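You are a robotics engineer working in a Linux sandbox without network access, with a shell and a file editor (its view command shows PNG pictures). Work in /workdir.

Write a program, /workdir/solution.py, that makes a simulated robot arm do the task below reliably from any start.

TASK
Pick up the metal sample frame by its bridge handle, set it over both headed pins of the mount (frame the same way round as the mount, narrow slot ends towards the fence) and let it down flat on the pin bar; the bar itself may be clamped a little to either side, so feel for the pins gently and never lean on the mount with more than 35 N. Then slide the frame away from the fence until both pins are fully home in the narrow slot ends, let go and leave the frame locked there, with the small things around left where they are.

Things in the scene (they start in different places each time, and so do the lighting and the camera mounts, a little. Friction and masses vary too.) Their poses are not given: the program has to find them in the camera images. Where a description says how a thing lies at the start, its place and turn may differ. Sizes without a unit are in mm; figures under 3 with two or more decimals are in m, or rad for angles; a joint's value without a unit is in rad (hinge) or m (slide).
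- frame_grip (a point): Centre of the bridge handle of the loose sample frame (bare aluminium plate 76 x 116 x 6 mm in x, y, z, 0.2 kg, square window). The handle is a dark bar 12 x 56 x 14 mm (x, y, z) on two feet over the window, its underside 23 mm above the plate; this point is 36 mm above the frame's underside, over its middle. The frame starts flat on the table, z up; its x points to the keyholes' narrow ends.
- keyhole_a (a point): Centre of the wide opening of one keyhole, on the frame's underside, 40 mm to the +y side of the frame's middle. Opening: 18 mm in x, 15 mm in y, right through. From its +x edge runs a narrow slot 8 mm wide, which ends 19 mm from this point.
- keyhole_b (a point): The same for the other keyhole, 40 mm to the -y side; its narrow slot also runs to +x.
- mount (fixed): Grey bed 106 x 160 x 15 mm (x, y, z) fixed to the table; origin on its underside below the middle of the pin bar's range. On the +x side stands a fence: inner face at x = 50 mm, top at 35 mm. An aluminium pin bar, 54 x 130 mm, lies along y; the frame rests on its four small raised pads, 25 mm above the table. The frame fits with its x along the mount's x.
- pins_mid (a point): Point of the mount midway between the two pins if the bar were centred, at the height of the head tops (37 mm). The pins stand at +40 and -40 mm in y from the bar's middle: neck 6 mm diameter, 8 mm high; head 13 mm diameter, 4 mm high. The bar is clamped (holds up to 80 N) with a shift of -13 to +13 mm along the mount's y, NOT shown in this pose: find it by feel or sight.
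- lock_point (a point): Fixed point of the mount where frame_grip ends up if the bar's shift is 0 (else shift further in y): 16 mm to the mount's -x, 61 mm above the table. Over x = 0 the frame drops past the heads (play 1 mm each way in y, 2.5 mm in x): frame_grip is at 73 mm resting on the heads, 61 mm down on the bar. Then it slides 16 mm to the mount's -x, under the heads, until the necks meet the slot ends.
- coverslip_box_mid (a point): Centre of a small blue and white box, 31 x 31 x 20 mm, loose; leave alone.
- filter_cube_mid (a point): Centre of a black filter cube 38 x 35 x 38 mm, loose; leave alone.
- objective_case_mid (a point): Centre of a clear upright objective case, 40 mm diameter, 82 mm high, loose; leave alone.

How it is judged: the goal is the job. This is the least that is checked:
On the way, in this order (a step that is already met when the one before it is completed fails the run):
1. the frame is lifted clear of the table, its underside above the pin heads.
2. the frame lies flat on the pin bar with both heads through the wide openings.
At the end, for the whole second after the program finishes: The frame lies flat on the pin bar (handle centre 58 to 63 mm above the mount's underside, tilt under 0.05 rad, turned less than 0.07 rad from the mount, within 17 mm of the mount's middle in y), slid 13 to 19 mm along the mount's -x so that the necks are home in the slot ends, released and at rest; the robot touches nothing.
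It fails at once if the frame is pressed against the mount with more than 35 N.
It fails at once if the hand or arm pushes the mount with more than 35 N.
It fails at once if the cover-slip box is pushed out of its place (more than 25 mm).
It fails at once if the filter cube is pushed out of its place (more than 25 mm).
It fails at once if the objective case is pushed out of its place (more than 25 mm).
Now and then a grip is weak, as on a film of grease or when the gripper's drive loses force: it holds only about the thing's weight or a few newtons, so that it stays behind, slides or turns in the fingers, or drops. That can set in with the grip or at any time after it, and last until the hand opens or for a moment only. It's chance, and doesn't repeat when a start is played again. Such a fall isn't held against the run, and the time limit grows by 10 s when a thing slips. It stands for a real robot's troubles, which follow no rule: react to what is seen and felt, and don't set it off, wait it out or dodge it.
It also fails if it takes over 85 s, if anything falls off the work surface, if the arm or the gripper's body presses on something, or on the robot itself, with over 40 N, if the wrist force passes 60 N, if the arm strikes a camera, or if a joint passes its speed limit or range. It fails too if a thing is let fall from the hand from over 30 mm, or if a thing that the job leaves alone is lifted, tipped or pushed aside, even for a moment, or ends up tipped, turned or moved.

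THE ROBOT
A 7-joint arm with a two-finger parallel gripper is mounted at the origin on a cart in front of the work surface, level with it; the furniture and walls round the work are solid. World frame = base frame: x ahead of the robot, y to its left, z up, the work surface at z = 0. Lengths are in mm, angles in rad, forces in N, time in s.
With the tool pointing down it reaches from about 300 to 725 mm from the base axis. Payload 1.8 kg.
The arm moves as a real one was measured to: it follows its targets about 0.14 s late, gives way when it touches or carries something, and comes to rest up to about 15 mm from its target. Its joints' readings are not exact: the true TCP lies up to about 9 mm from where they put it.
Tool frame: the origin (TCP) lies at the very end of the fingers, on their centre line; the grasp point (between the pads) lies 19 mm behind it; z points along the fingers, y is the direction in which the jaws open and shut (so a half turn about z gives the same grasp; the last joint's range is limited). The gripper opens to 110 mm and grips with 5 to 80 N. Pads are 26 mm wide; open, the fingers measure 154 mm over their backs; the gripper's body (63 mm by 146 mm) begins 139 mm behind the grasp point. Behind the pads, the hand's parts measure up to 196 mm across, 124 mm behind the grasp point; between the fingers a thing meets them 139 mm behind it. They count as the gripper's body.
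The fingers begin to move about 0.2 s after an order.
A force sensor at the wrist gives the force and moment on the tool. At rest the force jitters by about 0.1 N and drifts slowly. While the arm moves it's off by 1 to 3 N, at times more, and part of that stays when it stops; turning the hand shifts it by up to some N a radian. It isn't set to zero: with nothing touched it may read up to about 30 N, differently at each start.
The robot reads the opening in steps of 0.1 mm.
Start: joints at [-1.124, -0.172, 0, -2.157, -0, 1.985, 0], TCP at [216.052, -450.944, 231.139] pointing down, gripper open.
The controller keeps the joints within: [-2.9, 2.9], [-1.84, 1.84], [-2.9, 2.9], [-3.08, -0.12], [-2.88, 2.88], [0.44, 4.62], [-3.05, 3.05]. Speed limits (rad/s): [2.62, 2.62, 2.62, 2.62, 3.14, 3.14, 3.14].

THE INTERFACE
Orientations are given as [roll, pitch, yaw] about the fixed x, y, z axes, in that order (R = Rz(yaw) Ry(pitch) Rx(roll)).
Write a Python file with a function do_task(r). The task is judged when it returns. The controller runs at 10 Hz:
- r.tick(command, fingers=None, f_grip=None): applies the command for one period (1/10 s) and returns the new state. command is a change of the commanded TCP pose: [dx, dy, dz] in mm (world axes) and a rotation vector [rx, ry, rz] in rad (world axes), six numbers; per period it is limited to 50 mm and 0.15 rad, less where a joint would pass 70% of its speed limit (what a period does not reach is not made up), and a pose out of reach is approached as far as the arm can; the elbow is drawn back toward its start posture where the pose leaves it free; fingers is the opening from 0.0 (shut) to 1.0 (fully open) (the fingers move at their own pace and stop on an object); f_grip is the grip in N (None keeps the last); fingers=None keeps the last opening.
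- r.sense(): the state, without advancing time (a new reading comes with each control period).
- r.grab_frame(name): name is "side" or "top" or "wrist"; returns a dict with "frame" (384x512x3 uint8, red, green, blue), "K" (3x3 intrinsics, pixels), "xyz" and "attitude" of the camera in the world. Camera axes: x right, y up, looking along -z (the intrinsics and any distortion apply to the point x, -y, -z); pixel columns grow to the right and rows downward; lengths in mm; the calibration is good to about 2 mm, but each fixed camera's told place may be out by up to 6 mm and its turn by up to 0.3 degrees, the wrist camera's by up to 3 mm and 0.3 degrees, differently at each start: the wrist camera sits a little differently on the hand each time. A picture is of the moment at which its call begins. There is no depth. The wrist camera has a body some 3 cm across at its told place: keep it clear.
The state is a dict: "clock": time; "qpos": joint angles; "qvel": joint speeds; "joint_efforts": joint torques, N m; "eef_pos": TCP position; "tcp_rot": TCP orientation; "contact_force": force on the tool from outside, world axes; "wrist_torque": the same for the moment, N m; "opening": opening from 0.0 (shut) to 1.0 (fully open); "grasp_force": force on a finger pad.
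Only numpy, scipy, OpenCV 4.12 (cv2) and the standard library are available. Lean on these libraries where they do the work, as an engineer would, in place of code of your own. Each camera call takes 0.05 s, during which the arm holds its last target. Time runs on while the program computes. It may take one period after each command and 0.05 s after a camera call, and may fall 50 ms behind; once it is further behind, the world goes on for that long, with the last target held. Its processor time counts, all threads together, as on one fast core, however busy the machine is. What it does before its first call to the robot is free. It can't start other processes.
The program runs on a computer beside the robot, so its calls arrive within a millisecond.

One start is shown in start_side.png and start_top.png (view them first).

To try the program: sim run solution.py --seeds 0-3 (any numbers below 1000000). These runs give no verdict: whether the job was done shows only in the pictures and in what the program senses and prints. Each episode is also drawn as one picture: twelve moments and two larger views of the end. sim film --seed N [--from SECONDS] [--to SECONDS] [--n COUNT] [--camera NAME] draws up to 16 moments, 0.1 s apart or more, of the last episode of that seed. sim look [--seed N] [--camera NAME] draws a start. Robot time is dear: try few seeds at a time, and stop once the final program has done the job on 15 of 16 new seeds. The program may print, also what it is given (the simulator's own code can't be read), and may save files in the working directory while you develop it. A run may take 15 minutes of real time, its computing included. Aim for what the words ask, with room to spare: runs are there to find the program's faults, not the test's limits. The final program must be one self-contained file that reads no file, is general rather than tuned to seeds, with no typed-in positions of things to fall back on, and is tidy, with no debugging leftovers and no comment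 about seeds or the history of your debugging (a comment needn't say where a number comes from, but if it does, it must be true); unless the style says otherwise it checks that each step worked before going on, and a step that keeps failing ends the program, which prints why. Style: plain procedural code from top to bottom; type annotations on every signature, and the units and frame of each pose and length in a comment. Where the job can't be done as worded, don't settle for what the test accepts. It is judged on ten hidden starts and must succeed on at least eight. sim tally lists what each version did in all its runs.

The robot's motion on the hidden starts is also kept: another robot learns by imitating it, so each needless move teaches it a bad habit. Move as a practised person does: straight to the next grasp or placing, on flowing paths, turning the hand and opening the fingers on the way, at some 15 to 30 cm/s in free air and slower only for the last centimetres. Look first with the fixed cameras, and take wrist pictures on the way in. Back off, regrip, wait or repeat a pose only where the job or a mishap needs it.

View /workdir/start_side.png

View /workdir/start_top.png

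```bash
cd /workdir; ls -la; sim --help; nproc; python3 -c "import sys;print(sys.version)"; pip list 2>/dev/null
```

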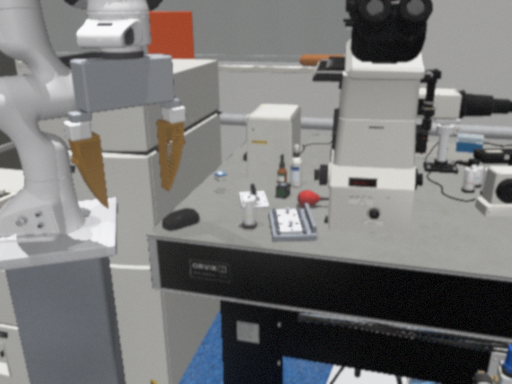

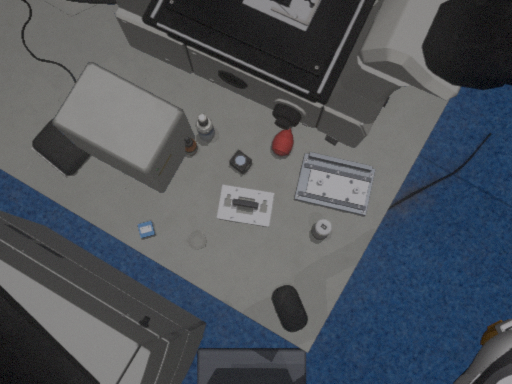

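```text
total 612
drwxr-xr-x  3 agent agent   4096 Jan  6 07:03 .
drwxr-xr-x 23 root  root    4096 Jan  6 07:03 ..
drwxr-xr-x  2 agent agent   4096 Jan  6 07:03 pics
-rw-r--r--  1 agent agent 291597 Jan  1  1970 start_side.png
-rw-r--r--  1 agent agent 317225 Jan  1  1970 start_top.png
usage: sim [-h] {run,look,film,tally} ...

positional arguments:
  {run,look,film,tally}

options:
  -h, --help            show this help message and exit
4
3.13.15 (main, Aug  5 2026, 12:25:43) [GCC 15.3.0]
```

```bash
cd /workdir; for c in run look film tally; do sim $c --help; done; ls pics; python3 -c "import cv2,scipy,numpy;print(cv2.__version__,scipy.__version__,numpy.__version__)"; python3 -c "import matplotlib"
```

```bash
cd /workdir; mkdir -p d; cat > probe.py <<'E'
import pickle,time,numpy as np,os
def do_task(r):
    s=r.sense()
    d={n:r.grab_frame(n) for n in ("side","top","wrist")}
    d['s']=s
    k=len([f for f in os.listdir('d') if f.startswith('start')])
    pickle.dump(d,open(f'd/start_{time.time_ns()}.pk','wb'))
    print(s)
    for n in ("side","top","wrist"): print(n,{a:b for a,b in d[n].items() if a!='frame'})
E
sim run probe.py --seeds 0-1; ls d pics
```

```text
usage: sim run [-h] [--seeds SEEDS] [--film] program

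positional arguments:
  program

options:
  -h, --help     show this help message and exit
  --seeds SEEDS
  --film
usage: sim look [-h] [--seed SEED] [--camera CAMERA]

options:
  -h, --help       show this help message and exit
  --seed SEED
  --camera CAMERA
usage: sim film [-h] [--seed SEED] [--from START] [--to STOP] [--n N]
                [--camera CAMERA]

options:
  -h, --help       show this help message and exit
  --seed SEED
  --from START
  --to STOP
  --n N
  --camera CAMERA
usage: sim tally [-h] [program]

positional arguments:
  program

options:
  -h, --help  show this help message and exit
4.12.0 1.16.1 2.3.5
Traceback (most recent call last):
  File "<string>", line 1, in <module>
    import matplotlib
ModuleNotFoundError: No module named 'matplotlib'
```

```text
seed 0: ran (1.45 s)
  peaks (forces smoothed over 0.04 s; joint_speed as a share of its limit): {'wrist_N': 0.07, 'joint_speed': 0.0}
  printed:
    {'clock': 0.0, 'qpos': array([-1.12400436e+00, -1.72373129e-01,  2.04693765e-05, -2.15713355e+00,
           -2.75321217e-07,  1.98513758e+00,  8.40606578e-06]), 'qvel': array([-0.00377972, -0.00170922, -0.00293968, -0.00032178,  0.00177585,
            0.00530842,  0.00057386]), 'joint_efforts': array([-5.50642961e-03, -2.69539607e+01, -1.51315795e-01,  2.50821205e+01,
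            7.24165295e-01,  2.63095136e+00, -2.17094464e-02]), 'eef_pos': array([ 216.02786332, -450.87686477,  231.27140091]), 'tcp_rot': array([ 3.14158889e+00, -3.77151953e-04, -1.12399249e+00]), 'contact_force': array([ 2.40748389,  4.57538373, -7.66046312]), 'wrist_torque': array([ 0.13958261, -0.0119734 ,  0.0353545 ]), 'grasp_force': 0.0, 'opening': 1.0004343891402716}
    side {'K': array([[465.82003441,   0.        , 257.56497018],
           [  0.        , 465.82003441, 177.84612332],
           [  0.        ,   0.        ,   1.        ]]), 'xyz': array([  216.05192749, -1208.93527249,   499.96752168]), 'attitude': array([ 1.23560598,  0.02201023, -0.27482085])}
    top {'K': array([[625.43557982,   0.        , 257.69004304],
           [  0.        , 625.43557982, 197.43288015],
           [  0.        ,   0.        ,   1.        ]]), 'xyz': array([ 351.88694062,   11.97431207, 1365.12562012]), 'attitude': array([ 0.15880597, -0.00216654, -1.56817996])}
    wrist {'K': array([[422.01795364,   0.        , 256.83325358],
           [  0.        , 422.01795364, 191.15024168],
           [  0.        ,   0.        ,   1.        ]]), 'xyz': array([ 262.5799054 , -506.93490331,  452.24102495]), 'attitude': array([-2.12310609e-01,  1.43377308e-03, -2.69453324e+00])}
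seed 1: ran (1.45 s)
  peaks (forces smoothed over 0.04 s; joint_speed as a share of its limit): {'wrist_N': 0.07, 'joint_speed': 0.0}
  printed:
    {'clock': 0.0, 'qpos': array([-1.12399899e+00, -1.72368205e-01,  1.29768488e-05, -2.15713890e+00,
            1.24236408e-06,  1.98515179e+00, -2.21321325e-06]), 'qvel': array([-0.00324097, -0.00034098,  0.00408937,  0.00286544,  0.00223832,
            0.00251188,  0.00162937]), 'joint_efforts': array([-4.92551067e-03, -2.69496381e+01, -1.49237769e-01,  2.50872661e+01,
            7.28015802e-01,  2.63261154e+00, -2.17771265e-02]), 'eef_pos': array([ 216.02839823, -450.87900768,  231.26766282]), 'tcp_rot': array([ 3.14159156e+00, -3.81091174e-04, -1.12398449e+00]), 'contact_force': array([ 0.66703927, -4.39877974, -1.9763505 ]), 'wrist_torque': array([ 0.01159835, -0.00428883,  0.0015086 ]), 'grasp_force': 0.0, 'opening': 1.0004343891402716}
    side {'K': array([[465.82003441,   0.        , 257.56497018],
           [  0.        , 465.82003441, 177.84612332],
           [  0.        ,   0.        ,   1.        ]]), 'xyz': array([  233.63423192, -1203.94366969,   523.1700855 ]), 'attitude': array([ 1.20155121,  0.01025813, -0.26091356])}
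    top {'K': array([[625.43557982,   0.        , 257.69004304],
           [  0.        , 625.43557982, 197.43288015],
           [  0.        ,   0.        ,   1.        ]]), 'xyz': array([3.51663171e+02, 1.28371752e+00, 1.36064187e+03]), 'attitude': array([ 0.1343304 , -0.00408592, -1.58994808])}
    wrist {'K': array([[422.01795364,   0.        , 256.83325358],
           [  0.        , 422.01795364, 191.15024168],
           [  0.        ,   0.        ,   1.        ]]), 'xyz': array([ 262.58096339, -506.93443251,  452.24334405]), 'attitude': array([-2.12310609e-01,  1.43377308e-03, -2.69453324e+00])}
2 run
d:
start_1799219039567848159.pk
start_1799219039572009492.pk

pics:
```

```bash
cd /workdir; cat > probe.py <<'E'
import pickle,time
def do_task(r):
    d={n:r.grab_frame(n) for n in ("side","top","wrist")}
    d['s']=r.sense()
    name=f'd/start_{time.time_ns()}.pk'
    pickle.dump(d,open(name,'wb')); print(name)
E
rm d/*; sim run probe.py --seeds 0-11 > log.txt; python3 - <<'E'
import re,os,pickle,cv2,numpy as np
t=open('log.txt').read()
ims=[]
for s,f in re.findall(r'seed (\d+):.*?(d/start_\d+\.pk)',t,re.S):
    os.rename(f,f'd/s{s}.pk'); d=pickle.load(open(f'd/s{s}.pk','rb'))
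    ims.append(cv2.resize(d['top']['frame'][60:340,110:420,::-1],None,fx=1.6,fy=1.6,interpolation=cv2.INTER_CUBIC))
cv2.imwrite('m.png',np.vstack([np.hstack(ims[i:i+4]) for i in (0,4,8)]))
d=pickle.load(open('d/s0.pk','rb'))
cv2.imwrite('a.png',cv2.resize(d['top']['frame'][120:280,180:400,::-1],None,fx=6,fy=6,interpolation=cv2.INTER_CUBIC))
cv2.imwrite('b.png',cv2.resize(d['wrist']['frame'][:,:,::-1],None,fx=2,fy=2,interpolation=cv2.INTER_CUBIC))
E
ls pics
```

View /workdir/m.png

View /workdir/a.png

View /workdir/b.png

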